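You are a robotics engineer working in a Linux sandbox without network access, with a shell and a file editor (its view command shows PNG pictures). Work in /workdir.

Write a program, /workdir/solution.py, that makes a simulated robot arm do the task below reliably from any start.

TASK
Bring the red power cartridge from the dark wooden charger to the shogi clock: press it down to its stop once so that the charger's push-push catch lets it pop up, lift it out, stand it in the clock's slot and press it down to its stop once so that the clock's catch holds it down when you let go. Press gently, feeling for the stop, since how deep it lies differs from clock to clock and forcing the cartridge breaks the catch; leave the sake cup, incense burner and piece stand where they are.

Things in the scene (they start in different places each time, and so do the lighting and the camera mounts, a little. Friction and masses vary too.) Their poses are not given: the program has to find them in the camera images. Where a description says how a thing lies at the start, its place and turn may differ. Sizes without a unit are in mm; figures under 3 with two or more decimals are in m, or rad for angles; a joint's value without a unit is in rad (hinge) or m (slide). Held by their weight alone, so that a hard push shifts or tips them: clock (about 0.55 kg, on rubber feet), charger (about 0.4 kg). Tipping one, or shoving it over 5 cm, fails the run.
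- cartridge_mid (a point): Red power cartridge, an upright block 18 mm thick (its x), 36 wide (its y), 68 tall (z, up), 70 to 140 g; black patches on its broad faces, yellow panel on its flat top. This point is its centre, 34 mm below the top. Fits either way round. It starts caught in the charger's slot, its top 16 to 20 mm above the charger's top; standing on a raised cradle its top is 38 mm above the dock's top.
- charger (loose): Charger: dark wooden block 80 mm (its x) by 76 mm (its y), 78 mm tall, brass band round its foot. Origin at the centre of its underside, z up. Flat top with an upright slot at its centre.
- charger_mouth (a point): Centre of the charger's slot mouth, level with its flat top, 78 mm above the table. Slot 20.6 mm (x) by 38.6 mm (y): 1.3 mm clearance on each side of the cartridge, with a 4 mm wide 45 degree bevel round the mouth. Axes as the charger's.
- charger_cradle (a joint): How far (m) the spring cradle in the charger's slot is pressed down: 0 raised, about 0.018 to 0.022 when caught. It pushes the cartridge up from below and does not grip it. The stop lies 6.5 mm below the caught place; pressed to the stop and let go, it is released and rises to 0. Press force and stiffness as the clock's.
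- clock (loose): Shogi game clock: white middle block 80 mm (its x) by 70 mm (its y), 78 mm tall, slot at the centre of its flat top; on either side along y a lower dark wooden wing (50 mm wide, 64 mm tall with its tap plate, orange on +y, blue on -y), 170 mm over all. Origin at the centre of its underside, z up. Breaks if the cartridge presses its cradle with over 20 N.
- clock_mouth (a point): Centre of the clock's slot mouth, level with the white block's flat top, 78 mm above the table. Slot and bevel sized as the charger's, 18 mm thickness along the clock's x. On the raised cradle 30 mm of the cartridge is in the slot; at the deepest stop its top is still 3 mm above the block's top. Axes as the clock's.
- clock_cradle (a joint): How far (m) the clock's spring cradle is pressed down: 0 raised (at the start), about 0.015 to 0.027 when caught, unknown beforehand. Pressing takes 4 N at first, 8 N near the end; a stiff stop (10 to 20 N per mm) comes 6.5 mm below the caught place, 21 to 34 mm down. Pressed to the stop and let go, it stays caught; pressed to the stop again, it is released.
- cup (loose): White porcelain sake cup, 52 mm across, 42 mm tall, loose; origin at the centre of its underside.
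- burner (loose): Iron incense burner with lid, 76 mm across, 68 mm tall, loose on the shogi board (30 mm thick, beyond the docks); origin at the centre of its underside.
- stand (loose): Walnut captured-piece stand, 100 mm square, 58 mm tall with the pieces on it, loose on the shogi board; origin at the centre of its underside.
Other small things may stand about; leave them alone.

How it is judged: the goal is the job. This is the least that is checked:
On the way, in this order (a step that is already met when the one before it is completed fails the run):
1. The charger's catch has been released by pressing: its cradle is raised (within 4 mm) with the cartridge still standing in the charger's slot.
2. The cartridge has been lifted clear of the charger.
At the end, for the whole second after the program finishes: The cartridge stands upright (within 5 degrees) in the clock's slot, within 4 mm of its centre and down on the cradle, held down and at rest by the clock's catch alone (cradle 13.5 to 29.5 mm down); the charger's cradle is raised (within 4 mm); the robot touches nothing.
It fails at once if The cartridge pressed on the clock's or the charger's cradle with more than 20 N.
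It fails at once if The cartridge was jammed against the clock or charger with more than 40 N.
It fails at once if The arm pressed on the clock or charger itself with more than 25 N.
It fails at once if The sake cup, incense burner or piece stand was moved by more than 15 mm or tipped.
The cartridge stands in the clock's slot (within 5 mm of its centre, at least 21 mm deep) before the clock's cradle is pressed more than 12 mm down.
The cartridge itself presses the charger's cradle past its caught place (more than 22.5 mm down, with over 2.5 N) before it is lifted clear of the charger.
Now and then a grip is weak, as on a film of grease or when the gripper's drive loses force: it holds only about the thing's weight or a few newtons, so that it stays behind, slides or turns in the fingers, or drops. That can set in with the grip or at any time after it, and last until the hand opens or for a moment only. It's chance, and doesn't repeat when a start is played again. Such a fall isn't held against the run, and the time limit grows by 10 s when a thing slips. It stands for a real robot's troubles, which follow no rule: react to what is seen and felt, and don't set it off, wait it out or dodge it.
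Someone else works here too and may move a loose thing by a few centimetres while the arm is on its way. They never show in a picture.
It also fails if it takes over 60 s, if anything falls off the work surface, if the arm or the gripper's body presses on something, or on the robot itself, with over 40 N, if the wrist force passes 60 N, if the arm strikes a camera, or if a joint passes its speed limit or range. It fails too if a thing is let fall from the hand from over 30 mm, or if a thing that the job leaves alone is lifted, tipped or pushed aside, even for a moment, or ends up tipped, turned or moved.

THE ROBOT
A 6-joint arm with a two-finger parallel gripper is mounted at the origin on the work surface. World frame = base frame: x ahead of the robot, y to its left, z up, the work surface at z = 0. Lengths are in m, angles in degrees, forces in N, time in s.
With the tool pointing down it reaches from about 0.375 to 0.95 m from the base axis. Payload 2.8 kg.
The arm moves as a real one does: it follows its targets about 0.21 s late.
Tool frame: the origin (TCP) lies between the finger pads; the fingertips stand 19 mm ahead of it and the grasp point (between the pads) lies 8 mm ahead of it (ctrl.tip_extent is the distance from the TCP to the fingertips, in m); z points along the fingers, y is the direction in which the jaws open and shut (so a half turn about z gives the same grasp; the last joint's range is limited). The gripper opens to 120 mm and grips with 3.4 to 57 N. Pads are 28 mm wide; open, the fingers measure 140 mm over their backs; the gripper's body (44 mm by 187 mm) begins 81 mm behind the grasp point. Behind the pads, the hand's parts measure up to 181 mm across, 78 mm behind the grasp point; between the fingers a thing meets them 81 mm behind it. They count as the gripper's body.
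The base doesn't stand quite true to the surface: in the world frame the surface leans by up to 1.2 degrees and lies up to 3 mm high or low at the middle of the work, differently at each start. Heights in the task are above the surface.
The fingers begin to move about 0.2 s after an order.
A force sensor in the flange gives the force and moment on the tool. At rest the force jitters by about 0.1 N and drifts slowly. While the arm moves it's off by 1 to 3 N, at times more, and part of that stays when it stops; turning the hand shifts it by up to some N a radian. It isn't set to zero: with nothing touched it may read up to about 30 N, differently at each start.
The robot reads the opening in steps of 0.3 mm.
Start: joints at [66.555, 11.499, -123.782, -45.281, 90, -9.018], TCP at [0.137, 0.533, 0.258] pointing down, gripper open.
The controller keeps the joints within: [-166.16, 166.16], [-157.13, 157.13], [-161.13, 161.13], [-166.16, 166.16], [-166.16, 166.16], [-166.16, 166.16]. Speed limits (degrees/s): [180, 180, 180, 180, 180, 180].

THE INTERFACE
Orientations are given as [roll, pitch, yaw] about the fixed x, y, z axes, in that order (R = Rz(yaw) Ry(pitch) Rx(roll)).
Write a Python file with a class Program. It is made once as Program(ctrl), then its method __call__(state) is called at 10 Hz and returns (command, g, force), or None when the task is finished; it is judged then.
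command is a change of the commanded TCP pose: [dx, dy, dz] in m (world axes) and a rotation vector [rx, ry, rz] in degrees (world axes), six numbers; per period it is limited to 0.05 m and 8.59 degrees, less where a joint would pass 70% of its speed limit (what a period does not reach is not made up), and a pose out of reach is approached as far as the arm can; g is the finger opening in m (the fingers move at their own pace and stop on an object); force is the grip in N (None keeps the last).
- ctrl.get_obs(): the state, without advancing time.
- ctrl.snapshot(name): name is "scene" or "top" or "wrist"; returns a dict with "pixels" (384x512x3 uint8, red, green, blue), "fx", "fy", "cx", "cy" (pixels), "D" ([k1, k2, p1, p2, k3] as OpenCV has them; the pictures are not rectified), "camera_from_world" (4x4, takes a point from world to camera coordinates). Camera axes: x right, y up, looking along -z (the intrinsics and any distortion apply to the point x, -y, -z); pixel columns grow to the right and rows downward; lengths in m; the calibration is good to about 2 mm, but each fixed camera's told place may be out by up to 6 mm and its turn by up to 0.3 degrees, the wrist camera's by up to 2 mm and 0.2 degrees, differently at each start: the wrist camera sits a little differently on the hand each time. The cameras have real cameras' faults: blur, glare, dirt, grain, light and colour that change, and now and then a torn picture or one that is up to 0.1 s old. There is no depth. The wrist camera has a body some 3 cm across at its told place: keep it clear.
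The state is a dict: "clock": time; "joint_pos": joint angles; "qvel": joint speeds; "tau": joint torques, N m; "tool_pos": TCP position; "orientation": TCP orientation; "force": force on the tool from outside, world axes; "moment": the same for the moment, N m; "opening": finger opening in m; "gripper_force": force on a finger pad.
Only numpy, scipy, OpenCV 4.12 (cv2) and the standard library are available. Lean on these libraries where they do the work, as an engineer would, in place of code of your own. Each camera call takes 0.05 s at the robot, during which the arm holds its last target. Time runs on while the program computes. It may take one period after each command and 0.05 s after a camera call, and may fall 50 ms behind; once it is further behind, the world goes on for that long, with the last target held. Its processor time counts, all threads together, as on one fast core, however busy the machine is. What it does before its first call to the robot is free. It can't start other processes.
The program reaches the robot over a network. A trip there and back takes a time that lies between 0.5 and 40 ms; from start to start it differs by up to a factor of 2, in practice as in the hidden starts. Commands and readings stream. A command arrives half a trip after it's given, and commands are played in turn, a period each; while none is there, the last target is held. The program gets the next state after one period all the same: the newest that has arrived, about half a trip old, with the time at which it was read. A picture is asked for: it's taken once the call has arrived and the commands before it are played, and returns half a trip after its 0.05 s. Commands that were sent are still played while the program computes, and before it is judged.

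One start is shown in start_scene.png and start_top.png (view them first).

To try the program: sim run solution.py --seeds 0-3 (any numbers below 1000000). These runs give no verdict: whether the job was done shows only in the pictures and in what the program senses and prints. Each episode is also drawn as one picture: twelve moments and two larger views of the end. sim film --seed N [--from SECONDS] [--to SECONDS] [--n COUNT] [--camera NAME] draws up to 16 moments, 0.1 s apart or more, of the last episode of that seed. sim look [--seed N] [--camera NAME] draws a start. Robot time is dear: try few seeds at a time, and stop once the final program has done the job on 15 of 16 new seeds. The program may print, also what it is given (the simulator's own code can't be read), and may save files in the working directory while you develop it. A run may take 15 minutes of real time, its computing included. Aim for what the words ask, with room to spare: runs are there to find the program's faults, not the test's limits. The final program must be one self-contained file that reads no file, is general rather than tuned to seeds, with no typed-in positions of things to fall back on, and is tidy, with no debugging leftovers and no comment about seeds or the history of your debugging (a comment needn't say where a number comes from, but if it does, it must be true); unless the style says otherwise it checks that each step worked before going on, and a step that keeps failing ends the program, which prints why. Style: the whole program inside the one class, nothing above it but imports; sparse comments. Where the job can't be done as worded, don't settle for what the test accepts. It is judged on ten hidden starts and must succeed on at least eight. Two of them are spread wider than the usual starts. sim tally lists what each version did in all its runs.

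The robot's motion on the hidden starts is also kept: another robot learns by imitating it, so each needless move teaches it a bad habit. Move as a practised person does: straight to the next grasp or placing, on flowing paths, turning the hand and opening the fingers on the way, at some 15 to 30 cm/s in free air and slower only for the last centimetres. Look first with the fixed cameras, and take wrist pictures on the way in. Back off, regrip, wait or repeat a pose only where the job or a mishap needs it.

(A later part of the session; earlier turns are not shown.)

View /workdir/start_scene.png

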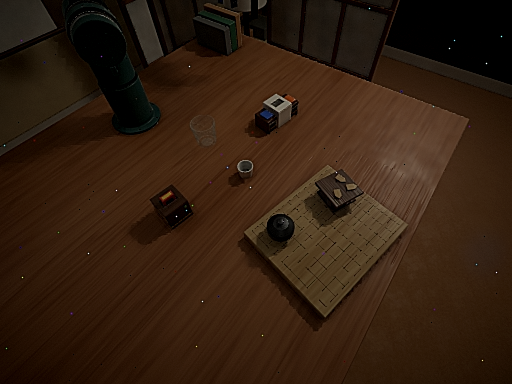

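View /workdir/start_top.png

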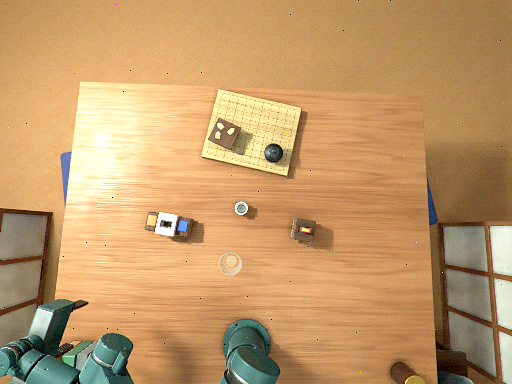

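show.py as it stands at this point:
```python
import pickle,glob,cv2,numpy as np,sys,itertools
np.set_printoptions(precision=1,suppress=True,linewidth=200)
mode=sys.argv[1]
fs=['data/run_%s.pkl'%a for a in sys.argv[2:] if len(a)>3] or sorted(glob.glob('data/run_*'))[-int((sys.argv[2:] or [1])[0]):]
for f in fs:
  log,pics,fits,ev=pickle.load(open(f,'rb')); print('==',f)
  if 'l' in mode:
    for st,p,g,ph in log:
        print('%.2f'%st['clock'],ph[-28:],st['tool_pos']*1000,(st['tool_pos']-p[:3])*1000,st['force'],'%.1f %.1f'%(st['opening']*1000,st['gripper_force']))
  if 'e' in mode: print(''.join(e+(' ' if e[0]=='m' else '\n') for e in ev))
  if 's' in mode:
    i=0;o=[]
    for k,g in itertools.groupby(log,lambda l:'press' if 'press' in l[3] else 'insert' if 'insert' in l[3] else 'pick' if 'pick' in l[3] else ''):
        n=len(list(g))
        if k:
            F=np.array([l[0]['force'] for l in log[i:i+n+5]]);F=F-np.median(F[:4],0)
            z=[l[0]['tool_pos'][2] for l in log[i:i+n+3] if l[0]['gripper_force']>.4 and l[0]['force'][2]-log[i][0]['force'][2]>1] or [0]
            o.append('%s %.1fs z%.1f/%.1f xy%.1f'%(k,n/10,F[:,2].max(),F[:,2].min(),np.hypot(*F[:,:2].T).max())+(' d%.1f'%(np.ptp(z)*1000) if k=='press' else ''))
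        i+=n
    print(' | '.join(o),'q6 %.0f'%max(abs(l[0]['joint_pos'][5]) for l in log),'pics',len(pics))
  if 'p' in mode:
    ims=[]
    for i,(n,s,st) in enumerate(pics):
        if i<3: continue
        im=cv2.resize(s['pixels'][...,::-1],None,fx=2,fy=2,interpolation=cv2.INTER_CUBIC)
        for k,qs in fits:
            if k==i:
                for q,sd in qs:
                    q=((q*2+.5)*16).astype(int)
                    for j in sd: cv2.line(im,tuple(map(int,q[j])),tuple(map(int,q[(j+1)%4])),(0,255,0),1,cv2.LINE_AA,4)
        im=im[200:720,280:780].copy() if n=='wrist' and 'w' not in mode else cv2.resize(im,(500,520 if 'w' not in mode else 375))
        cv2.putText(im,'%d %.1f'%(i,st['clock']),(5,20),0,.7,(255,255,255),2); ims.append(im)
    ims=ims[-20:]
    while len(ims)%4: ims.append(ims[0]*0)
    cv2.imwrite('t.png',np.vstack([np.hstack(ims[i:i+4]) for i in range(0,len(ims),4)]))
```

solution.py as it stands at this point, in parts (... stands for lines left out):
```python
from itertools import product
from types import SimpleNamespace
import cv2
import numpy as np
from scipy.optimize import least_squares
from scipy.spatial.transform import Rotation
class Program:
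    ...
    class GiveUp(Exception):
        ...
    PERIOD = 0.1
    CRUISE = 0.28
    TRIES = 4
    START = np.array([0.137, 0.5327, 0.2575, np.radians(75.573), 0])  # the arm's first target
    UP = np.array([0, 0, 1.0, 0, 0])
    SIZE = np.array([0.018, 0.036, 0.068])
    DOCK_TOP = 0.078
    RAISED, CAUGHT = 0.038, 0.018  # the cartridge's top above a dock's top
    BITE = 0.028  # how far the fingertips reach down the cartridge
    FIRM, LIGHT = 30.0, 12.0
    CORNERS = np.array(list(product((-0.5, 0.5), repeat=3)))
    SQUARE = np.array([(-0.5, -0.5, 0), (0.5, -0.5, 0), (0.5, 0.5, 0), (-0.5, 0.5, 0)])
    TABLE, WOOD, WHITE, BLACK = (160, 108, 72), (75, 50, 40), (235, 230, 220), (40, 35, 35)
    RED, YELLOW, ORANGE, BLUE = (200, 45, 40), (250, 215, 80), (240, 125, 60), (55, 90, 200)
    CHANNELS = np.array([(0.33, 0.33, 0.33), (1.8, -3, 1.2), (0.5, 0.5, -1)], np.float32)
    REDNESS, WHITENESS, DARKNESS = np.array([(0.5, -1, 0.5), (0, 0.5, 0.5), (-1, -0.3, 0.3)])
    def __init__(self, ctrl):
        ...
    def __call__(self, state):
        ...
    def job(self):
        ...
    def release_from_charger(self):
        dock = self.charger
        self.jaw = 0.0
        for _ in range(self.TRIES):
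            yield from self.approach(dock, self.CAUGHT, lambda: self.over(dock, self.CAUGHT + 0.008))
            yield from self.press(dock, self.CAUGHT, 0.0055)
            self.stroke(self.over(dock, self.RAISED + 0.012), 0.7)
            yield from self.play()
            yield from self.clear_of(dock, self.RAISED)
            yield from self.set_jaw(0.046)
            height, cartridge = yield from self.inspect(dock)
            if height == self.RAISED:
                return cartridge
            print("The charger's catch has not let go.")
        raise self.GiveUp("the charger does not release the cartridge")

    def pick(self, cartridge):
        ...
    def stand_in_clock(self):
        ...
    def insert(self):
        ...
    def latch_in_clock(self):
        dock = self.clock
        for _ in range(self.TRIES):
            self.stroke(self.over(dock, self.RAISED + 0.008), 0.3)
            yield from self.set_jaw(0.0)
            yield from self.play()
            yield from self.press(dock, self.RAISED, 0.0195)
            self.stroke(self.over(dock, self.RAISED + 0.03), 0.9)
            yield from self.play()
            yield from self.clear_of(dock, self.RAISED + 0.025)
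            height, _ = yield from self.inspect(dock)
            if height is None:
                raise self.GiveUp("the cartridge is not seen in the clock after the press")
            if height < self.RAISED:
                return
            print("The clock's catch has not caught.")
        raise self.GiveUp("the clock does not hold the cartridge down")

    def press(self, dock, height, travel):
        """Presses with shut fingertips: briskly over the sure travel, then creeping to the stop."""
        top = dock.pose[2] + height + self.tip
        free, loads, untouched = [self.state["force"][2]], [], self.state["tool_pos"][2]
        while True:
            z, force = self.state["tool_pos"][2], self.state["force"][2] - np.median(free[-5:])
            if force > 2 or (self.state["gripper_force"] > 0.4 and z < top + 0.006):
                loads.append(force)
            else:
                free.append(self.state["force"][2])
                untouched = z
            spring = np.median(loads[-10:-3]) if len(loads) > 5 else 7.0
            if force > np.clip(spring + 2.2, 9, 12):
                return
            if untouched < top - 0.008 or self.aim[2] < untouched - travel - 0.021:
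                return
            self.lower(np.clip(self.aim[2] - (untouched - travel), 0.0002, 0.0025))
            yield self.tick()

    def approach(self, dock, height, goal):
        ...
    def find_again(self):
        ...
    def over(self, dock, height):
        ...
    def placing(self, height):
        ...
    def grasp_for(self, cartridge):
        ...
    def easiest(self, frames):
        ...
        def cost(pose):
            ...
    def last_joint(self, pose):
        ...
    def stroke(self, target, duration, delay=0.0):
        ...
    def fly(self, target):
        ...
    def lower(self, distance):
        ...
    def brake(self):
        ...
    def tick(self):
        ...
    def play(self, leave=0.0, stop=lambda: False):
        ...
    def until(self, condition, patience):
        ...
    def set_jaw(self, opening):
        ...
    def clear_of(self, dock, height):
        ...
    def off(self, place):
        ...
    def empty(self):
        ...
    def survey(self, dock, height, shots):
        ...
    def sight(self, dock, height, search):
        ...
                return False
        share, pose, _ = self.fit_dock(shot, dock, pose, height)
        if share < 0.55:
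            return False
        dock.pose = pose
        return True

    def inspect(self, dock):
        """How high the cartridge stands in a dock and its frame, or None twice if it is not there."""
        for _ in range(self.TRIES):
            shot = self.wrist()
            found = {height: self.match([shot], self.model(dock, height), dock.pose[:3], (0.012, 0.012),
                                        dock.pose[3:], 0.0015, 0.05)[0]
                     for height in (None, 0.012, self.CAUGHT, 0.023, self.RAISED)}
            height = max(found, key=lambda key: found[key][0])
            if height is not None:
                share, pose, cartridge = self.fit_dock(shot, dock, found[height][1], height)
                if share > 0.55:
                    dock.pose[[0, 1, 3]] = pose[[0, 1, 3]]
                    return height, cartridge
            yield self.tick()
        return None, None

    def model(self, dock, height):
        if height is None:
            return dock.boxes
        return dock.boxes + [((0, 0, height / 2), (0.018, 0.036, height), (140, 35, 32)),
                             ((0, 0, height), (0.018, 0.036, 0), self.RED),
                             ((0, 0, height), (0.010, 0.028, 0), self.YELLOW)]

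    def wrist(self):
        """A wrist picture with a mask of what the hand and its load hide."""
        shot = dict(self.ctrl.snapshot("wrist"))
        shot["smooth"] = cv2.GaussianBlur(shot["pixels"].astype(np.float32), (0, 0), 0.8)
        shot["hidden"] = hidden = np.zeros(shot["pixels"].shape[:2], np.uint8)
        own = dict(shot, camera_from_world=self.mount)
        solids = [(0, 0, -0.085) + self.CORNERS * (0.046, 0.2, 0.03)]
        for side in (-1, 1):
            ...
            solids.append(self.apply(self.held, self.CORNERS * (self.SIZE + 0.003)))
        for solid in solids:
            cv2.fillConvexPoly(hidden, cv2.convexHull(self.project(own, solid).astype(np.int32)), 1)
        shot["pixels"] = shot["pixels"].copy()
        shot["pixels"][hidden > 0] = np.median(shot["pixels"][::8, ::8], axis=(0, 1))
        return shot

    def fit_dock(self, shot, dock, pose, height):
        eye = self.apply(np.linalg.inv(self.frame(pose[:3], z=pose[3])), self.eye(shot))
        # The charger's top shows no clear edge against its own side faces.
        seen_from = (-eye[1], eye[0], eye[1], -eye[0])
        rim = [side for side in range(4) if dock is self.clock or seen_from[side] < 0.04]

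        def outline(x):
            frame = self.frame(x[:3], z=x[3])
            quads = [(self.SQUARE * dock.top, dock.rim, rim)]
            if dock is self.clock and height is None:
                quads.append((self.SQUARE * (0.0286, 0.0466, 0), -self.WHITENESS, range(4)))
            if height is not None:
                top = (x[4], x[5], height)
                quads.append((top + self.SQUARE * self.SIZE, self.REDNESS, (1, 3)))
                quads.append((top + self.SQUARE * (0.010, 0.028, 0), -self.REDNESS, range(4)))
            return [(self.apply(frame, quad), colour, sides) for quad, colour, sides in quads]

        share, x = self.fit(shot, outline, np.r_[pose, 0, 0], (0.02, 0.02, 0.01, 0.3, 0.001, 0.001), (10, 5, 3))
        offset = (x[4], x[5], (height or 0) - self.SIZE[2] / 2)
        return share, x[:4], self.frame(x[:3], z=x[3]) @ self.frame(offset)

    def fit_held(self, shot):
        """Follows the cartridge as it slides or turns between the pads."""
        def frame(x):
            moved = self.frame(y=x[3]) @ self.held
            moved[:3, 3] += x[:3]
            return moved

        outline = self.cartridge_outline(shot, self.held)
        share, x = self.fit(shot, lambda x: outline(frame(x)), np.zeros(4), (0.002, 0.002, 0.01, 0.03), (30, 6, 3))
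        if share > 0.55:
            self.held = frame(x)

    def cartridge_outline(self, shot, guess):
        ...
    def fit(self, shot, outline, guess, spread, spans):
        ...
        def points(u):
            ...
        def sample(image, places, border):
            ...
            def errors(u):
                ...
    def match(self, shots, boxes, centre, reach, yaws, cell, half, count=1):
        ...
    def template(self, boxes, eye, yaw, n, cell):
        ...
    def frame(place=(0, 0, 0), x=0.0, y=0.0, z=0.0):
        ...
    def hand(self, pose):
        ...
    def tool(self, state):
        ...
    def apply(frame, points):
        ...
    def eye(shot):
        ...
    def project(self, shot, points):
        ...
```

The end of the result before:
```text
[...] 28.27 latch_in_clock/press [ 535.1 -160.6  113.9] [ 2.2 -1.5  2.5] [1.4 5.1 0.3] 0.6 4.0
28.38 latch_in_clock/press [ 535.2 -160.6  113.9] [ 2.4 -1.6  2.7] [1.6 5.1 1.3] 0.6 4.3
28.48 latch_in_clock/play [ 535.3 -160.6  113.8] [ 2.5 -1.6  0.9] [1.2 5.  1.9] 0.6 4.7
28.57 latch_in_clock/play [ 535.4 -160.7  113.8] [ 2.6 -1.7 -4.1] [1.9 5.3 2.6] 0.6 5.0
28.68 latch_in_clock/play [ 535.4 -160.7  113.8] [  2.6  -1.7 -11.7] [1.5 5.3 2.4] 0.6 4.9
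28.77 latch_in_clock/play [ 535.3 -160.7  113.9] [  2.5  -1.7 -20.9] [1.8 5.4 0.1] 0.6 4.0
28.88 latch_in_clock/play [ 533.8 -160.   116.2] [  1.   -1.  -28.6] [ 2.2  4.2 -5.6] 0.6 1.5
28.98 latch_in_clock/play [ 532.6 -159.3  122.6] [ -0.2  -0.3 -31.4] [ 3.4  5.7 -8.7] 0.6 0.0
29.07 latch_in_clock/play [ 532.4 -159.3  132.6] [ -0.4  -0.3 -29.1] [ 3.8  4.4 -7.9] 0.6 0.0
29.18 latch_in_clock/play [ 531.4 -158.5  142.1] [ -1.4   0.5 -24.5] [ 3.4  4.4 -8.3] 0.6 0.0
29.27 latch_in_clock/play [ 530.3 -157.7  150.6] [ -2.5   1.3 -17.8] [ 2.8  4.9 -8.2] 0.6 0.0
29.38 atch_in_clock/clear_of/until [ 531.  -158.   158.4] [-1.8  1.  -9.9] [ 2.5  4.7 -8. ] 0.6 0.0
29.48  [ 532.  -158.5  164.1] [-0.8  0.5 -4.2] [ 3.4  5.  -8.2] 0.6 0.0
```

```bash
cd /workdir; python3 - <<'E'
s=open('solution.py').read()
def between(a,b,new):
    global s
    i=s.index(a);j=s.index(b,i);s=s[:i]+new+s[j:]
def rep(a,b):
    global s
    assert a in s,a
    s=s.replace(a,b)
between("    def inspect(","    def model(",'''    def inspect(self, dock):
        """How high the cartridge stands in a dock and its frame, or None twice if it is not there."""
        for _ in range(self.TRIES):
            shot = self.wrist()
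            _, pose, _ = self.fit_dock(shot, dock, dock.pose, None)
            fits = [self.fit_dock(shot, dock, pose, height, 0.01) for height in (self.CAUGHT, self.RAISED)]
            share, pose, cartridge = max(fits, key=lambda fit: fit[0])
            if share > 0.55 and self.shows_panel(shot, cartridge):
                dock.pose[[0, 1, 3]] = pose[[0, 1, 3]]
                return cartridge[2, 3] + self.SIZE[2] / 2 - pose[2], cartridge
            yield self.tick()
        return None, None

    def shows_panel(self, shot, cartridge):
        """Whether the cartridge's top is yellow inside a red border."""
        places = np.array([[(x, y, self.SIZE[2] / 2) for y in np.linspace(-0.012, 0.012, 13)]
                           for x in (-0.007, 0, 0.007)])
        at = self.project(shot, self.apply(cartridge, places)).astype(np.float32)
        visible = ~cv2.remap(shot["hidden"], at, None, cv2.INTER_NEAREST, borderValue=1).any(0)
        if not visible.any():
            return False
        colours = cv2.remap(shot["smooth"], at, None, cv2.INTER_LINEAR)[:, visible].mean(1)
        redness = colours @ self.REDNESS
        return min(redness[0], redness[2]) - redness[1] > 0.1 * colours.mean()

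''')
rep("def fit_dock(self, shot, dock, pose, height):","def fit_dock(self, shot, dock, pose, height, doubt=0.002):")
rep("# The charger's top shows","# A dock's top shows")
rep("if dock is self.clock or seen_from[side] < 0.04]","if seen_from[side] < 0.04]")
rep('''            if dock is self.clock and height is None:
                quads.append((self.SQUARE * (0.0286, 0.0466, 0), -self.WHITENESS, range(4)))''','''            if dock is self.clock:
                quads.append((self.SQUARE * (0.0286, 0.0466, 0), -self.WHITENESS, mouth))''')
rep("\n        def outline(x):\n            frame = self.frame(x[:3], z=x[3])","        mouth = [side for side in range(4) if self.held is not None or seen_from[side] > -0.03]\n\n        def outline(x):\n            frame = self.frame(x[:3], z=x[3])")
rep("                top = (x[4], x[5], height)\n","")
rep("(top + self.SQUARE","(x[4:] + self.SQUARE")
between("        share, x = self.fit(shot, outline, np.r_[pose, 0, 0]","    def fit_held",'''        spread = (0.02, 0.02, 0.01, 0.3, 0.001, 0.0003, doubt)
        share, x = self.fit(shot, outline, np.r_[pose, 0, 0, height or 0], spread, (10, 5, 3))
        return share, x[:4], self.frame(x[:3], z=x[3]) @ self.frame(x[4:] - (0, 0, self.SIZE[2] / 2))

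''')
rep("            if height == self.RAISED:\n","""            if height is None:
                raise self.GiveUp("the cartridge is not seen in the charger after the press")
            if height > self.RAISED - 0.008:
""")
rep("if height < self.RAISED:","if height < self.RAISED - 0.008:")
rep("            if force > np.clip(spring + 2.2, 9, 12):","            if force > (np.clip(spring + 2.2, 9, 12) if z < untouched - travel + 0.001 else 12):")
rep("0.0002, 0.0025","0.00025, 0.0025")
open('solution.py','w').write(s)
E
cat > fk.py <<'E'
import pickle,glob,numpy as np
from scipy.optimize import least_squares
L=[l[0] for f in glob.glob('data/run_*')+glob.glob('data/probe*') for l in pickle.load(open(f,'rb'))[0]]
q=np.radians([l['joint_pos'] for l in L]);P=np.array([l['tool_pos'] for l in L])
def f(x):
    a,b,d,w,t,h=x; A=q[:,1];B=A-q[:,2];C=B+q[:,3]
    r=a*np.sin(A)+b*np.sin(B)+w*np.sin(C)+t*np.cos(C)*np.sin(q[:,4]);z=h+a*np.cos(A)+b*np.cos(B)+w*np.cos(C)-t*np.sin(C)*np.sin(q[:,4]); d=d+t*np.cos(q[:,4])
    return (np.c_[r*np.cos(q[:,0])-d*np.sin(q[:,0]),r*np.sin(q[:,0])+d*np.cos(q[:,0]),z]-P).ravel()
r=least_squares(f,[.4,.4,.1,.1,.25,.1]);print(r.x,np.abs(r.fun).max(),r.fun.std())
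E
cat solution.py wrap.txt > dev.py; sim run dev.py --seeds 2-7; python3 show.py es 6; python3 fk.py
```

```text
seed 2: ran (24.4 s, 0.3 s of it while the program computed)
  peaks (forces smoothed over 0.04 s; joint_speed as a share of its limit): {'wrist_N': 11.61, 'joint_speed': 0.22}; upsets: ['clock was moved 19 mm at 12.0 s']
  printed:
    Done: the clock's catch holds the cartridge.
    run_215145803
seed 3: ran (27.22 s, 0.33 s of it while the program computed)
  peaks (forces smoothed over 0.04 s; joint_speed as a share of its limit): {'wrist_N': 11.48, 'joint_speed': 0.22}; upsets: ['clock was moved 25 mm at 1.5 s']
  printed:
    Done: the clock's catch holds the cartridge.
    run_215147255
seed 4: ran (24.43 s, 0.3 s of it while the program computed)
  peaks (forces smoothed over 0.04 s; joint_speed as a share of its limit): {'wrist_N': 13.64, 'joint_speed': 0.22}
  printed:
    Done: the clock's catch holds the cartridge.
    run_215147527
seed 5: ran (13.33 s, 0.31 s of it while the program computed)
  peaks (forces smoothed over 0.04 s; joint_speed as a share of its limit): {'wrist_N': 11.9, 'joint_speed': 0.22}
  printed:
    The cartridge got away; looking for it.
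    Stopped: lost
    run_215142174
seed 6: ran (27.62 s, 0.33 s of it while the program computed)
  peaks (forces smoothed over 0.04 s; joint_speed as a share of its limit): {'wrist_N': 11.45, 'joint_speed': 0.3}
  printed:
    Done: the clock's catch holds the cartridge.
    run_215177213
seed 7: ran (26.87 s, 0.33 s of it while the program computed)
  peaks (forces smoothed over 0.04 s; joint_speed as a share of its limit): {'wrist_N': 12.18, 'joint_speed': 0.31}
  printed:
    Done: the clock's catch holds the cartridge.
    run_215181155
seed 2 drawn, picture: /workdir/pics/film_24_2.png
seed 3 drawn, picture: /workdir/pics/film_24_3.png
seed 4 drawn, picture: /workdir/pics/film_24_4.png
seed 5 drawn, picture: /workdir/pics/film_24_5.png
seed 6 drawn, picture: /workdir/pics/film_24_6.png
seed 7 drawn, picture: /workdir/pics/film_24_7.png
6 run
== data/run_215142174.pkl
m0.59 m0.67 m0.27 m0.27 m0.21 m0.72 m0.82 m0.34 m0.30 m0.31 m0.63 4.5 pic3 fit_dock 1.00 [630.7, -260.0, 73.4, -331.9, 0.4, -0.1, 19.0]
5.0 pic4 fit_dock 0.96 [630.6, -260.4, 73.1, -333.5, 0.3, -0.0, 18.5]
9.8 pic5 fit_dock 0.00 [630.6, -260.4, 73.1, -333.5, 0.0, 0.0, 0.0]
9.8 pic5 fit_dock 0.78 [631.8, -257.6, 73.5, -318.8, 0.4, 0.0, 35.9]
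9.8 pic5 fit_dock 0.96 [630.9, -260.4, 72.3, -319.7, 0.3, -0.0, 39.0]

press 3.3s z11.5/-0.4 xy4.7 d7.4 | pick 1.9s z1.8/-1.5 xy0.9 q6 101 pics 6
== data/run_215145803.pkl
m0.48 m0.56 m0.28 m0.06 m0.33 m0.65 m0.86 m0.35 m0.38 m0.30 m0.62 2.9 pic3 fit_dock 1.00 [535.4, 277.0, 81.6, 2817.8, -0.1, 0.0, 18.2]
3.4 pic4 fit_dock 1.00 [535.5, 277.1, 81.7, 2818.7, -0.0, 0.0, 18.4]
7.9 pic5 fit_dock 1.00 [535.1, 276.1, 81.8, 2817.4, 0.0, 0.0, 0.0]
7.9 pic5 fit_dock 1.00 [535.2, 276.6, 82.3, 2815.9, -0.2, -0.0, 36.9]
7.9 pic5 fit_dock 1.00 [535.2, 276.6, 82.3, 2815.8, -0.2, -0.0, 37.0]
12.4 pic6 fit_held 0.90 [-1.7, 0.8, 4.0, 14.1]
m0.48 12.4 pic6 fit_dock 1.00 [511.6, -245.8, 74.2, 5984.3, 0.0, 0.0, 0.0]
13.0 pic7 fit_held 0.90 [0.0, -0.0, -0.0, 1.3]
13.0 pic7 fit_dock 1.00 [511.6, -245.6, 74.5, 5984.2, 0.0, 0.0, 0.0]
16.2 pic8 fit_dock 1.00 [511.6, -245.7, 73.9, 5985.1, 0.0, 0.0, 0.0]
16.2 pic8 fit_dock 0.91 [511.6, -245.6, 74.3, 5985.9, -0.7, 0.1, 29.0]
16.2 pic8 fit_dock 1.00 [511.6, -245.8, 73.8, 5986.2, -0.9, -0.0, 38.3]
23.0 pic9 fit_dock 1.00 [511.6, -245.7, 74.3, 5984.8, 0.0, 0.0, 0.0]
23.0 pic9 fit_dock 1.00 [511.6, -245.7, 74.2, 5985.2, -0.8, -0.0, 18.9]
23.0 pic9 fit_dock 1.00 [511.6, -245.7, 74.2, 5985.2, -0.8, -0.0, 19.0]

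press 3.0s z11.1/-0.3 xy3.8 d7.3 | pick 2.0s z1.9/-1.9 xy1.2 | insert 2.0s z1.8/-0.3 xy0.7 | press 5.4s z10.0/-0.5 xy2.2 d25.8 q6 108 pics 10
== data/run_215147255.pkl
m0.62 m0.67 m0.30 m0.24 m0.05 m0.84 m0.85 m0.34 m0.32 m0.31 m0.60 4.0 pic3 fit_dock 1.00 [420.4, -203.8, 72.5, -247.3, -0.4, -0.0, 18.4]
4.5 pic4 fit_dock 1.00 [420.5, -203.9, 72.5, -245.5, -0.4, -0.0, 18.0]
8.8 pic5 fit_dock 0.00 [420.5, -203.9, 72.5, -245.5, 0.0, 0.0, 0.0]
8.8 pic5 fit_dock 0.78 [421.2, -201.2, 73.1, -239.8, -0.9, 0.0, 35.1]
8.8 pic5 fit_dock 0.96 [420.5, -204.0, 72.5, -242.3, -0.9, -0.0, 38.0]
13.4 pic6 fit_held 1.00 [-0.2, 0.6, 1.9, 10.7]
m0.74 13.4 pic6 fit_dock 1.00 [408.9, 313.2, 74.9, 49.6, 0.0, 0.0, 0.0]
13.9 pic7 fit_held 1.00 [0.7, -0.1, -1.6, 2.4]
13.9 pic7 fit_dock 1.00 [408.8, 313.1, 75.5, 52.6, 0.0, 0.0, 0.0]
17.0 pic8 fit_dock 1.00 [408.8, 312.8, 74.8, 47.1, 0.0, 0.0, 0.0]
17.0 pic8 fit_dock 1.00 [408.9, 312.9, 74.8, 49.5, -0.2, 0.0, 37.9]
17.0 pic8 fit_dock 1.00 [408.9, 312.9, 74.9, 49.5, -0.2, 0.0, 38.3]
25.9 pic9 fit_dock 1.00 [408.8, 312.9, 75.2, 45.5, 0.0, 0.0, 0.0]
25.9 pic9 fit_dock 1.00 [408.8, 312.9, 75.2, 46.3, -0.0, 0.0, 12.8]
25.9 pic9 fit_dock 1.00 [408.8, 312.9, 75.2, 46.4, -0.0, 0.0, 12.8]

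press 2.8s z10.9/-0.1 xy2.7 d7.5 | pick 2.0s z2.2/-3.5 xy1.7 | insert 1.9s z4.8/-0.6 xy1.1 | press 7.3s z11.0/-0.2 xy4.4 d31.1 q6 113 pics 10
== data/run_215147527.pkl
m0.51 m0.66 m0.37 m0.28 m0.28 m0.70 m0.88 m0.36 m0.39 m0.34 m0.66 2.9 pic3 fit_dock 1.00 [531.5, 271.8, 80.1, -235.8, 0.5, 0.0, 17.8]
3.4 pic4 fit_dock 1.00 [531.6, 271.6, 80.1, -236.6, 0.4, 0.0, 17.4]
7.9 pic5 fit_dock 0.00 [531.6, 271.6, 80.1, -236.6, 0.0, 0.0, 0.0]
7.9 pic5 fit_dock 0.98 [531.7, 271.8, 80.7, -234.7, 0.4, 0.1, 37.2]
7.9 pic5 fit_dock 0.93 [531.7, 272.1, 80.1, -236.4, 0.4, 0.0, 38.4]
12.3 pic6 fit_held 0.90 [-0.9, 0.5, 2.6, -4.2]
m0.64 12.3 pic6 fit_dock 1.00 [571.9, -197.0, 81.0, 5980.6, 0.0, 0.0, 0.0]
12.9 pic7 fit_held 0.90 [-0.0, 0.0, 0.1, 2.3]
12.9 pic7 fit_dock 1.00 [571.9, -196.9, 81.4, 5979.8, 0.0, 0.0, 0.0]
16.0 pic8 fit_dock 1.00 [572.0, -197.0, 81.4, 5985.4, 0.0, 0.0, 0.0]
16.0 pic8 fit_dock 0.91 [572.1, -196.9, 81.8, 5992.9, 1.3, 0.1, 37.9]
16.0 pic8 fit_dock 0.97 [572.0, -197.0, 81.5, 5991.3, 1.2, 2.2, 41.7]
23.1 pic9 fit_dock 1.00 [571.9, -197.0, 81.2, 5981.8, 0.0, 0.0, 0.0]
23.1 pic9 fit_dock 1.00 [572.0, -197.0, 81.3, 5981.8, 0.9, 0.0, 16.1]
23.1 pic9 fit_dock 1.00 [572.0, -197.0, 81.3, 5981.8, 0.9, 0.0, 16.1]

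press 3.0s z10.4/-0.2 xy3.6 d7.3 | pick 2.0s z2.9/-1.6 xy2.1 | insert 2.0s z4.3/-0.6 xy0.8 | press 5.6s z12.2/-0.4 xy7.5 d25.9 q6 101 pics 10
== data/run_215177213.pkl
m0.58 m0.67 m0.28 m0.33 m0.31 m0.77 m0.83 m0.38 m0.32 m0.27 m0.55 3.2 pic3 fit_dock 0.91 [624.8, 268.2, 87.6, -135.2, -0.6, -0.0, 17.6]
3.8 pic4 fit_dock 0.83 [624.8, 268.2, 86.5, -130.1, -0.2, -0.0, 18.0]
8.9 pic5 fit_dock 0.91 [627.6, 274.3, 98.1, -121.8, 0.0, 0.0, 0.0]
8.9 pic5 fit_dock 0.74 [627.4, 273.9, 97.3, -125.3, -2.1, -0.0, 18.7]
8.9 pic5 fit_dock 0.96 [624.6, 267.4, 84.4, -121.4, -0.2, -0.1, 38.6]
13.5 pic6 fit_held 0.88 [-1.6, 1.1, 4.8, 2.1]
m0.54 13.5 pic6 fit_dock 1.00 [569.9, -235.8, 82.4, -98.5, 0.0, 0.0, 0.0]
14.0 pic7 fit_held 0.87 [-0.3, 0.0, 0.6, 1.6]
14.0 pic7 fit_dock 1.00 [570.0, -235.8, 82.5, -99.3, 0.0, 0.0, 0.0]
17.0 pic8 fit_dock 0.96 [570.1, -235.9, 82.1, -95.1, 0.0, 0.0, 0.0]
17.0 pic8 fit_dock 0.98 [570.1, -235.7, 82.4, -95.3, 0.3, 0.1, 36.6]
17.0 pic8 fit_dock 0.98 [570.1, -235.7, 82.4, -95.3, 0.3, 0.1, 36.6]
26.3 pic9 fit_dock 1.00 [570.0, -235.8, 82.4, -96.6, 0.0, 0.0, 0.0]
26.3 pic9 fit_dock 1.00 [570.1, -235.8, 82.3, -96.4, 0.1, -0.0, 10.2]
26.3 pic9 fit_dock 0.91 [570.0, -235.9, 82.3, -96.7, -0.1, -0.0, 22.7]

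press 3.6s z10.6/-0.3 xy4.1 d7.3 | pick 2.0s z2.2/-2.8 xy1.2 | insert 1.8s z1.7/-0.7 xy0.7 | press 7.8s z11.0/-0.2 xy3.5 d31.4 q6 115 pics 10
== data/run_215181155.pkl
m0.57 m0.72 m0.41 m0.30 m0.14 m0.73 m0.84 m0.34 m0.32 m0.32 m0.60 4.5 pic3 fit_dock 1.00 [502.9, -329.3, 74.4, 215.1, -0.3, -0.0, 18.4]
5.0 pic4 fit_dock 1.00 [502.8, -329.3, 74.6, 216.4, -0.3, -0.0, 18.0]
9.7 pic5 fit_dock 0.00 [502.8, -329.3, 74.6, 216.4, 0.0, 0.0, 0.0]
9.7 pic5 fit_dock 0.83 [502.4, -327.9, 75.7, 214.0, -0.1, 0.1, 32.1]
9.7 pic5 fit_dock 0.96 [502.8, -329.5, 74.0, 211.3, -0.3, -0.1, 39.5]
14.2 pic6 fit_held 1.00 [-0.7, -0.2, 3.1, 13.1]
m0.66 14.2 pic6 fit_dock 1.00 [463.2, 148.6, 81.9, -198.0, 0.0, 0.0, 0.0]
14.7 pic7 fit_held 1.00 [-0.2, 0.0, 0.5, 1.3]
14.7 pic7 fit_dock 1.00 [463.3, 148.7, 82.1, -201.2, 0.0, 0.0, 0.0]
17.7 pic8 fit_dock 1.00 [463.1, 148.2, 83.3, -200.7, 0.0, 0.0, 0.0]
17.7 pic8 fit_dock 1.00 [463.1, 148.1, 83.0, -200.7, 0.1, -0.1, 38.7]
17.7 pic8 fit_dock 1.00 [463.1, 148.1, 83.0, -200.6, 0.1, -0.1, 39.0]
25.5 pic9 fit_dock 1.00 [463.3, 148.5, 81.7, -200.6, 0.0, 0.0, 0.0]
25.5 pic9 fit_dock 1.00 [463.3, 148.5, 81.7, -200.9, 0.2, -0.0, 17.4]
25.5 pic9 fit_dock 1.00 [463.3, 148.5, 81.7, -200.9, 0.2, -0.0, 17.4]

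press 3.2s z11.0/-0.6 xy3.5 d7.6 | pick 2.0s z1.3/-2.1 xy1.4 | insert 1.8s z0.8/-0.6 xy0.7 | press 6.3s z11.7/-0.1 xy5.0 d28.2 q6 145 pics 10
[ 0.42041028  0.36805997  0.0859645   0.20030354 -0.03263782  0.07437382] 0.004758802306821602 0.0007589509097291646
```

```bash
cd /workdir; python3 show.py l 215142174 | tail -26| cut -c1-130; python3 show.py p 215177213; python3 - <<'E'
import pickle,glob,numpy as np
np.set_printoptions(precision=3,suppress=True)
for l in pickle.load(open('data/run_215181155.pkl','rb'))[0][::25]: print(l[0]['joint_pos'],l[0]['tool_pos'])
E
```

View /workdir/pics/film_24_5.png

View /workdir/t.png

```text
9.47 e_from_charger/set_jaw/until [ 630.2 -260.   137.3] [-0.5  0.4 -4.8] [ 1.  -5.9 -1. ] 0.6 0.0
9.57 e_from_charger/set_jaw/until [ 629.8 -259.8  139.6] [-0.8  0.6 -2.5] [ 1.3 -5.8 -1.2] 0.6 0.0
9.68 e_from_charger/set_jaw/until [ 629.5 -259.7  140.2] [-1.1  0.7 -1.9] [ 1.4 -5.5 -1.2] 18.1 0.0
9.78 pick/play [ 629.4 -259.6  140.4] [-1.2  0.7  0.4] [ 1.2 -5.7 -1.3] 40.9 0.0
9.93 pick/play [ 630.4 -260.2  141.6] [-0.4  0.2  7. ] [ 1.4 -5.7 -1.2] 45.8 0.0
10.03 pick/play [ 630.3 -260.2  141.5] [-0.5  0.3 14.9] [ 1.3 -5.8 -1.5] 45.8 0.0
10.13 pick/play [ 630.5 -260.2  141.5] [-0.4  0.2 23.8] [ 1.2 -5.3 -1. ] 46.1 0.0
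10.23 pick/play [ 631.5 -260.8  137. ] [ 0.4 -0.4 27.2] [ 1.7 -5.9 -0.5] 46.1 0.0
10.33 pick/play [ 631.5 -260.8  128. ] [ 0.3 -0.3 23.8] [ 1.2 -5.6 -0.3] 46.1 0.0
10.43 pick/play [ 631.6 -260.9  119. ] [ 0.4 -0.4 16.7] [ 0.8 -4.9 -1. ] 46.1 0.0
10.53 pick/until [ 631.5 -260.9  111.2] [ 0.3 -0.4  8.9] [ 1.5 -5.4 -1. ] 46.1 0.0
10.63 pick/until [ 631.5 -260.8  106.1] [ 0.3 -0.3  3.8] [ 1.4 -5.6 -1. ] 46.1 0.0
10.73 pick/until [ 631.7 -260.9  104. ] [ 0.4 -0.4  1.7] [ 1.5 -5.8 -0.4] 46.1 0.0
10.83 pick/until [ 631.9 -261.   103.5] [ 0.7 -0.5  1.2] [ 1.2 -5.9 -0.5] 46.1 0.0
10.93 pick/until [ 631.9 -261.1  103.3] [ 0.7 -0.6  1. ] [ 1.1 -5.8 -0.4] 28.3 0.0
11.03 pick [ 631.9 -261.1  103.2] [ 0.7 -0.6  0.9] [ 1.1 -5.8 -0.7] 18.1 29.4
11.13 pick/play [ 631.9 -261.1  103.1] [ 0.7 -0.6 -0.9] [ 1.2 -5.6  0.5] 18.1 29.4
11.23 pick/play [ 632.  -261.1  103.1] [ 0.7 -0.6 -5.9] [ 1.2 -5.7  0.2] 18.1 29.4
11.33 pick/play [ 632.  -261.1  103.1] [  0.8  -0.6 -13.8] [ 1.4 -5.7  0.4] 18.1 29.4
11.43 pick/play [ 631.9 -261.   103.2] [  0.7  -0.5 -24. ] [ 1.4 -6.3 -1.2] 18.1 29.4
11.53 pick/play [ 630.5 -260.2  106.5] [ -0.8   0.3 -32.3] [ 1.2 -5.7 -2.8] 18.1 29.4
11.63 pick/play [ 630.9 -260.5  116.1] [ -0.3  -0.  -34.7] [ 1.8 -5.2 -1.9] 17.8 13.0
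11.73 stand_in_clock/approach/play [ 630.7 -260.3  126.8] [  3.7  -2.2 -35.7] [ 1.1 -5.8 -2.2] 18.1 7.1
11.83 find_again/play [ 630.  -260.   138.1] [ 11.   -6.5 -31.1] [ 1.3 -5.9 -1.1] 5.0 0.0
11.93 find_again/play [ 629.6 -259.8  150.9] [ 14.9  -8.8 -22. ] [ 1.6 -6.1 -1.8] 0.6 0.0
12.03  [ 627.4 -258.5  163.7] [12.7 -7.5 -9.2] [ 1.8 -6.4  0.2] 0.6 0.0
== data/run_215177213.pkl
[  66.549   11.514 -124.152  -45.018   90.      -9.019] [0.135 0.529 0.254]
[  -7.314    5.843 -144.165  -60.046   90.006 -100.556] [0.435 0.031 0.206]
[ -41.468   34.566 -120.089  -64.819   90.005 -143.836] [ 0.504 -0.33   0.121]
[ -41.455   37.054 -120.248  -67.514   90.073 -143.839] [ 0.504 -0.33   0.104]
[ -41.529   36.627 -120.156  -66.85    90.007 -143.667] [ 0.503 -0.33   0.106]
[ -21.078    7.408 -146.044  -63.431   89.974 -108.211] [ 0.422 -0.07   0.194]
[   8.022   22.641 -138.431  -70.798   89.223  -70.45 ] [0.464 0.149 0.146]
[   7.519   22.428 -138.923  -71.234   89.998  -70.977] [0.462 0.148 0.146]
[   7.524   28.306 -138.997  -77.567   90.028  -70.988] [0.465 0.149 0.119]
[   7.527   29.581 -139.024  -78.874   90.05   -70.992] [0.465 0.149 0.113]
```

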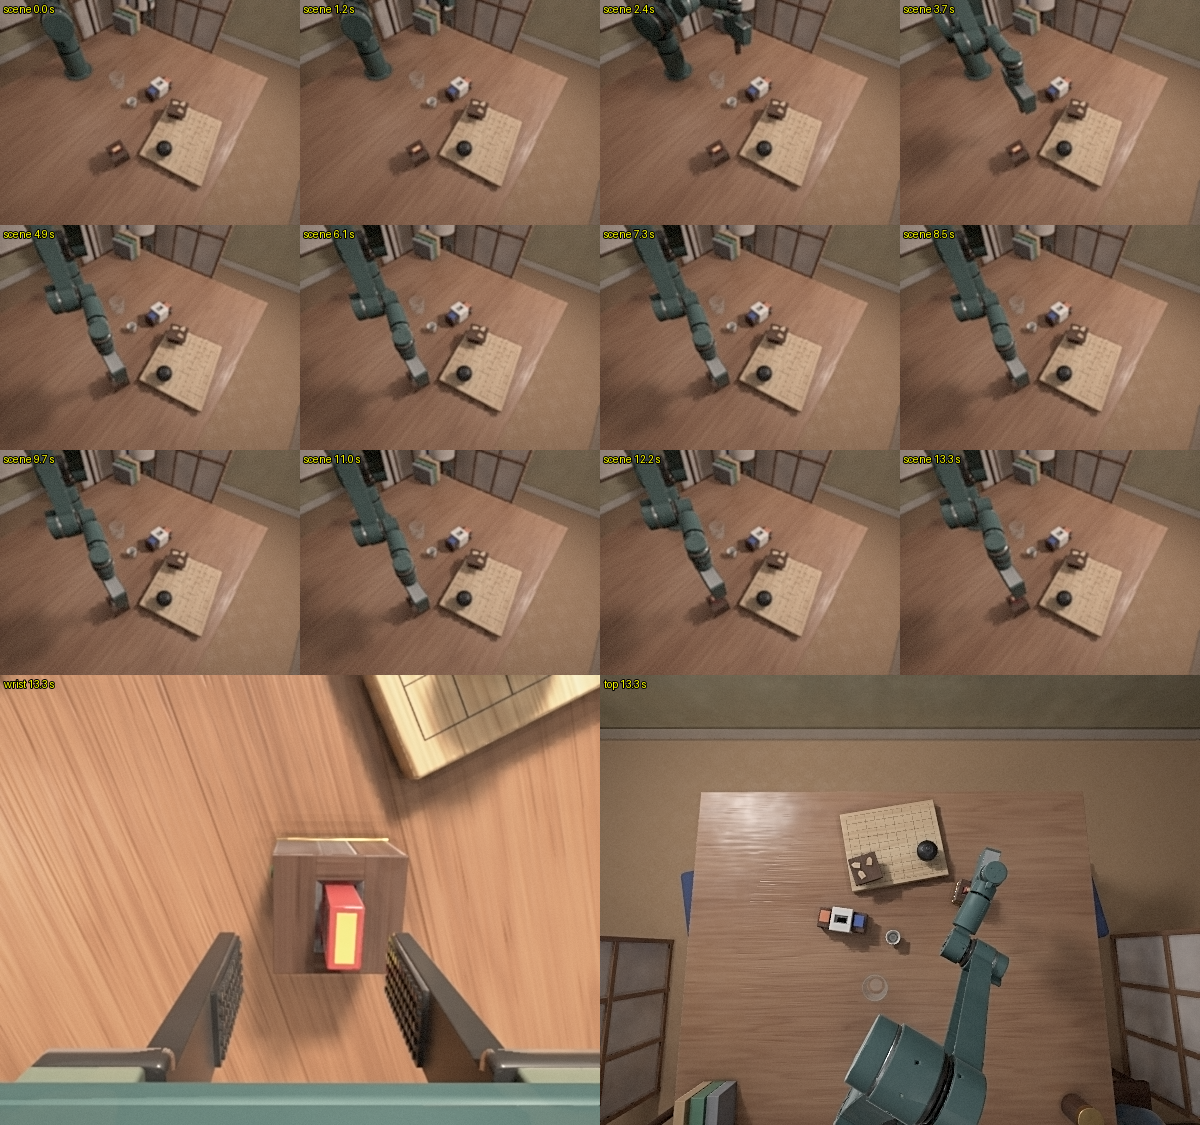

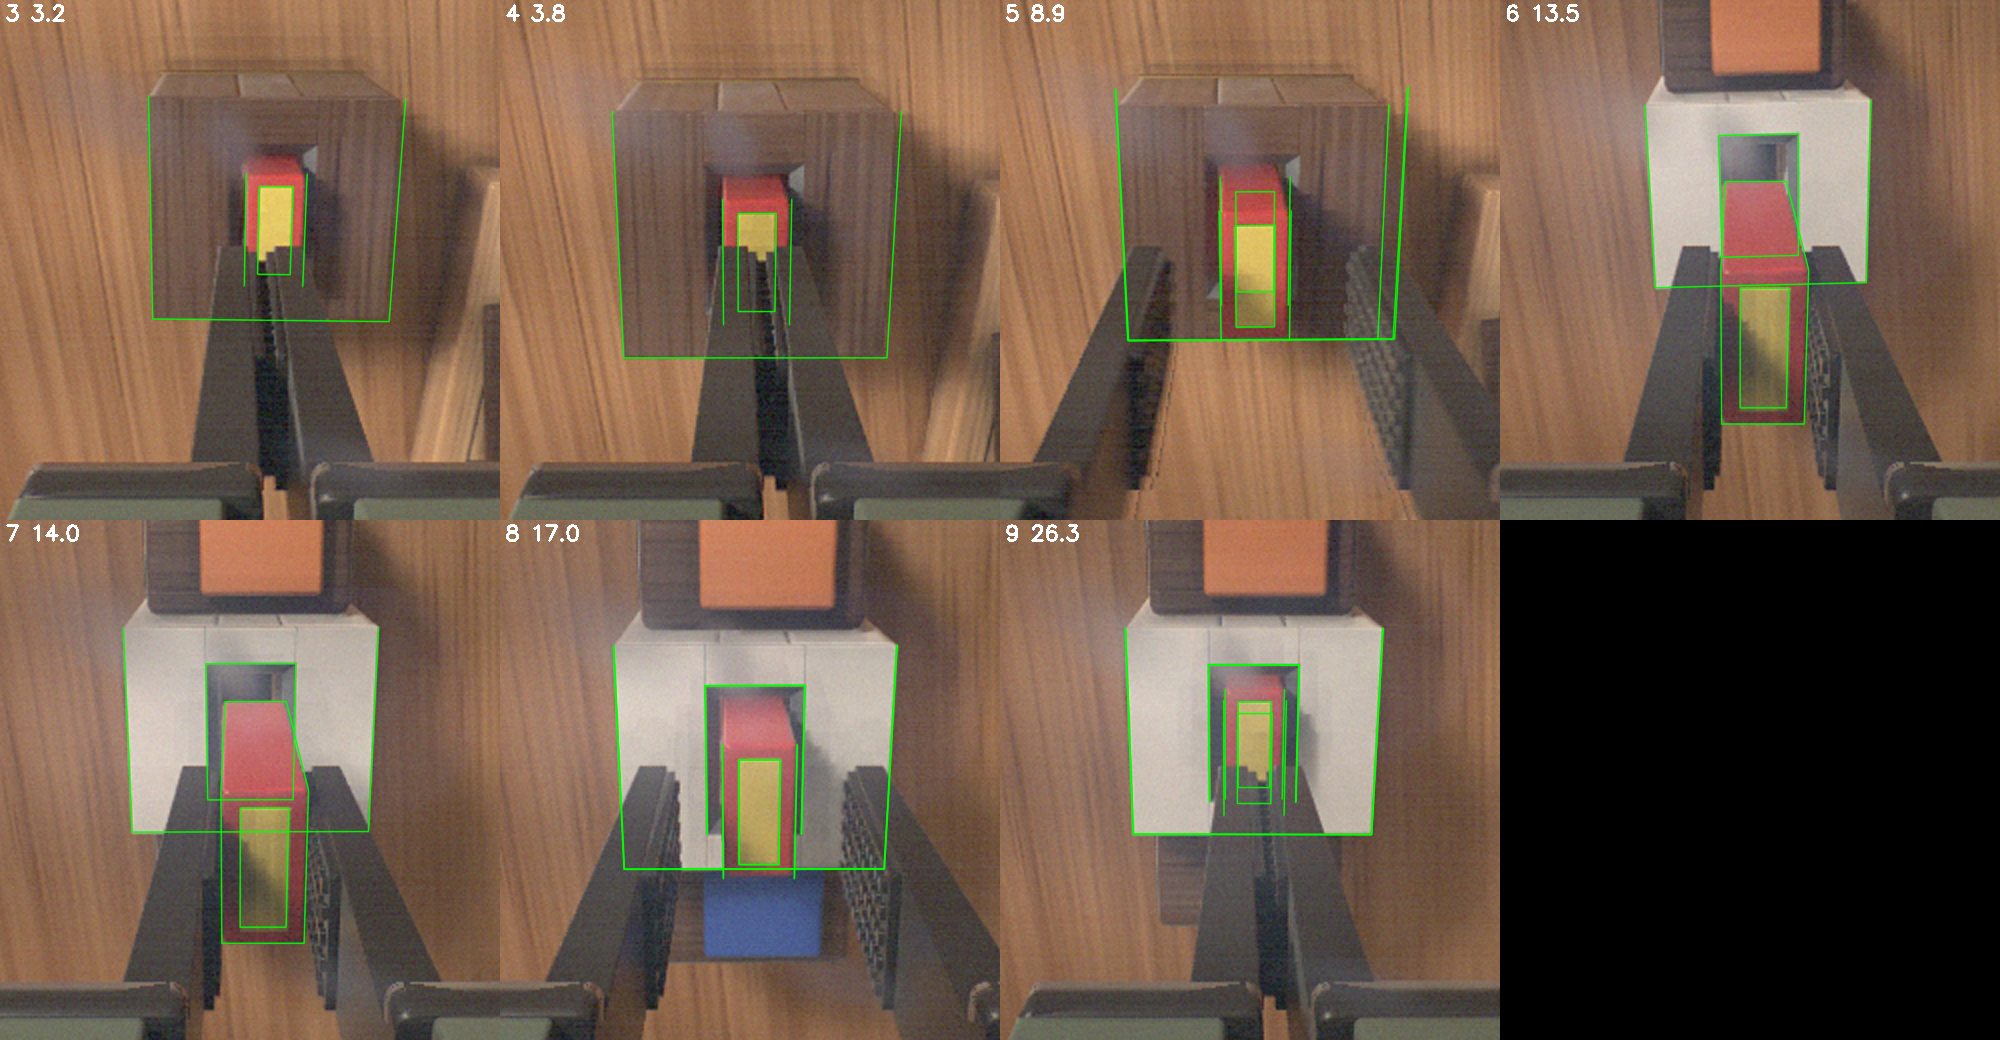

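```bash
cd /workdir; cat solution.py wrap.txt > dev.py; cat >> dev.py <<'E'
    def hook(s,r,ph):
        if r is not None and s.held is not None and s.off(s.charger.pose[:2])>.07: return r[0],.04,r[2]
        return r
    def empty(s): return s.held is not None and s.state['opening']>.03
    def find_again(s):
        s.brake(); s.jaw,s.held=.12,None
        s.stroke(s.aim+.06*s.UP,.7); yield from s.play(); yield from s.until(lambda:0,.4); s.wrist()
        for n in('top','scene'): s.ctrl.snapshot(n)
        a=s.aim.copy()
        for d in [(0,0,-.05,0,.7),(0,0,-.05,0,-.7),(.03,0,-.05,-1.3,.7)]:
            s.fly(a+d); yield from s.play(); yield from s.until(lambda:0,.3); s.wrist()
        raise s.GiveUp('x')
E
sim run dev.py --seeds 7; python3 show.py pw; sed -i 's/a,b,d,w,t,h=x/a,b,d,w,t,h,r0=x/; s/r=a\*np.sin/r=r0+a*np.sin/; s/.25,.1\]/.25,.1,0]/' fk.py; python3 fk.py; sed 's/d=d+t/d=d-t/' fk.py | python3
```

View /workdir/t.png

```text
seed 7: ran (22.26 s, 0.31 s of it while the program computed)
  peaks (forces smoothed over 0.04 s; joint_speed as a share of its limit): {'wrist_N': 11.29, 'joint_speed': 0.33}
  printed:
    The cartridge got away; looking for it.
    Stopped: x
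    run_215473228
seed 7 drawn, picture: /workdir/pics/film_25_7.png
1 run
== data/run_215473228.pkl
[ 0.42962328  0.3548796   0.08575437  0.15464071 -0.06492969  0.02318641
  0.04591192] 0.16957021037682962 0.01051624492181232
[4.19340000e-01 3.69020000e-01 8.62300000e-02 1.99950000e-01
 2.21060000e-01 3.29860000e-01 1.44357443e-11] 7.440109639489378e-11 6.985592835696891e-12
```

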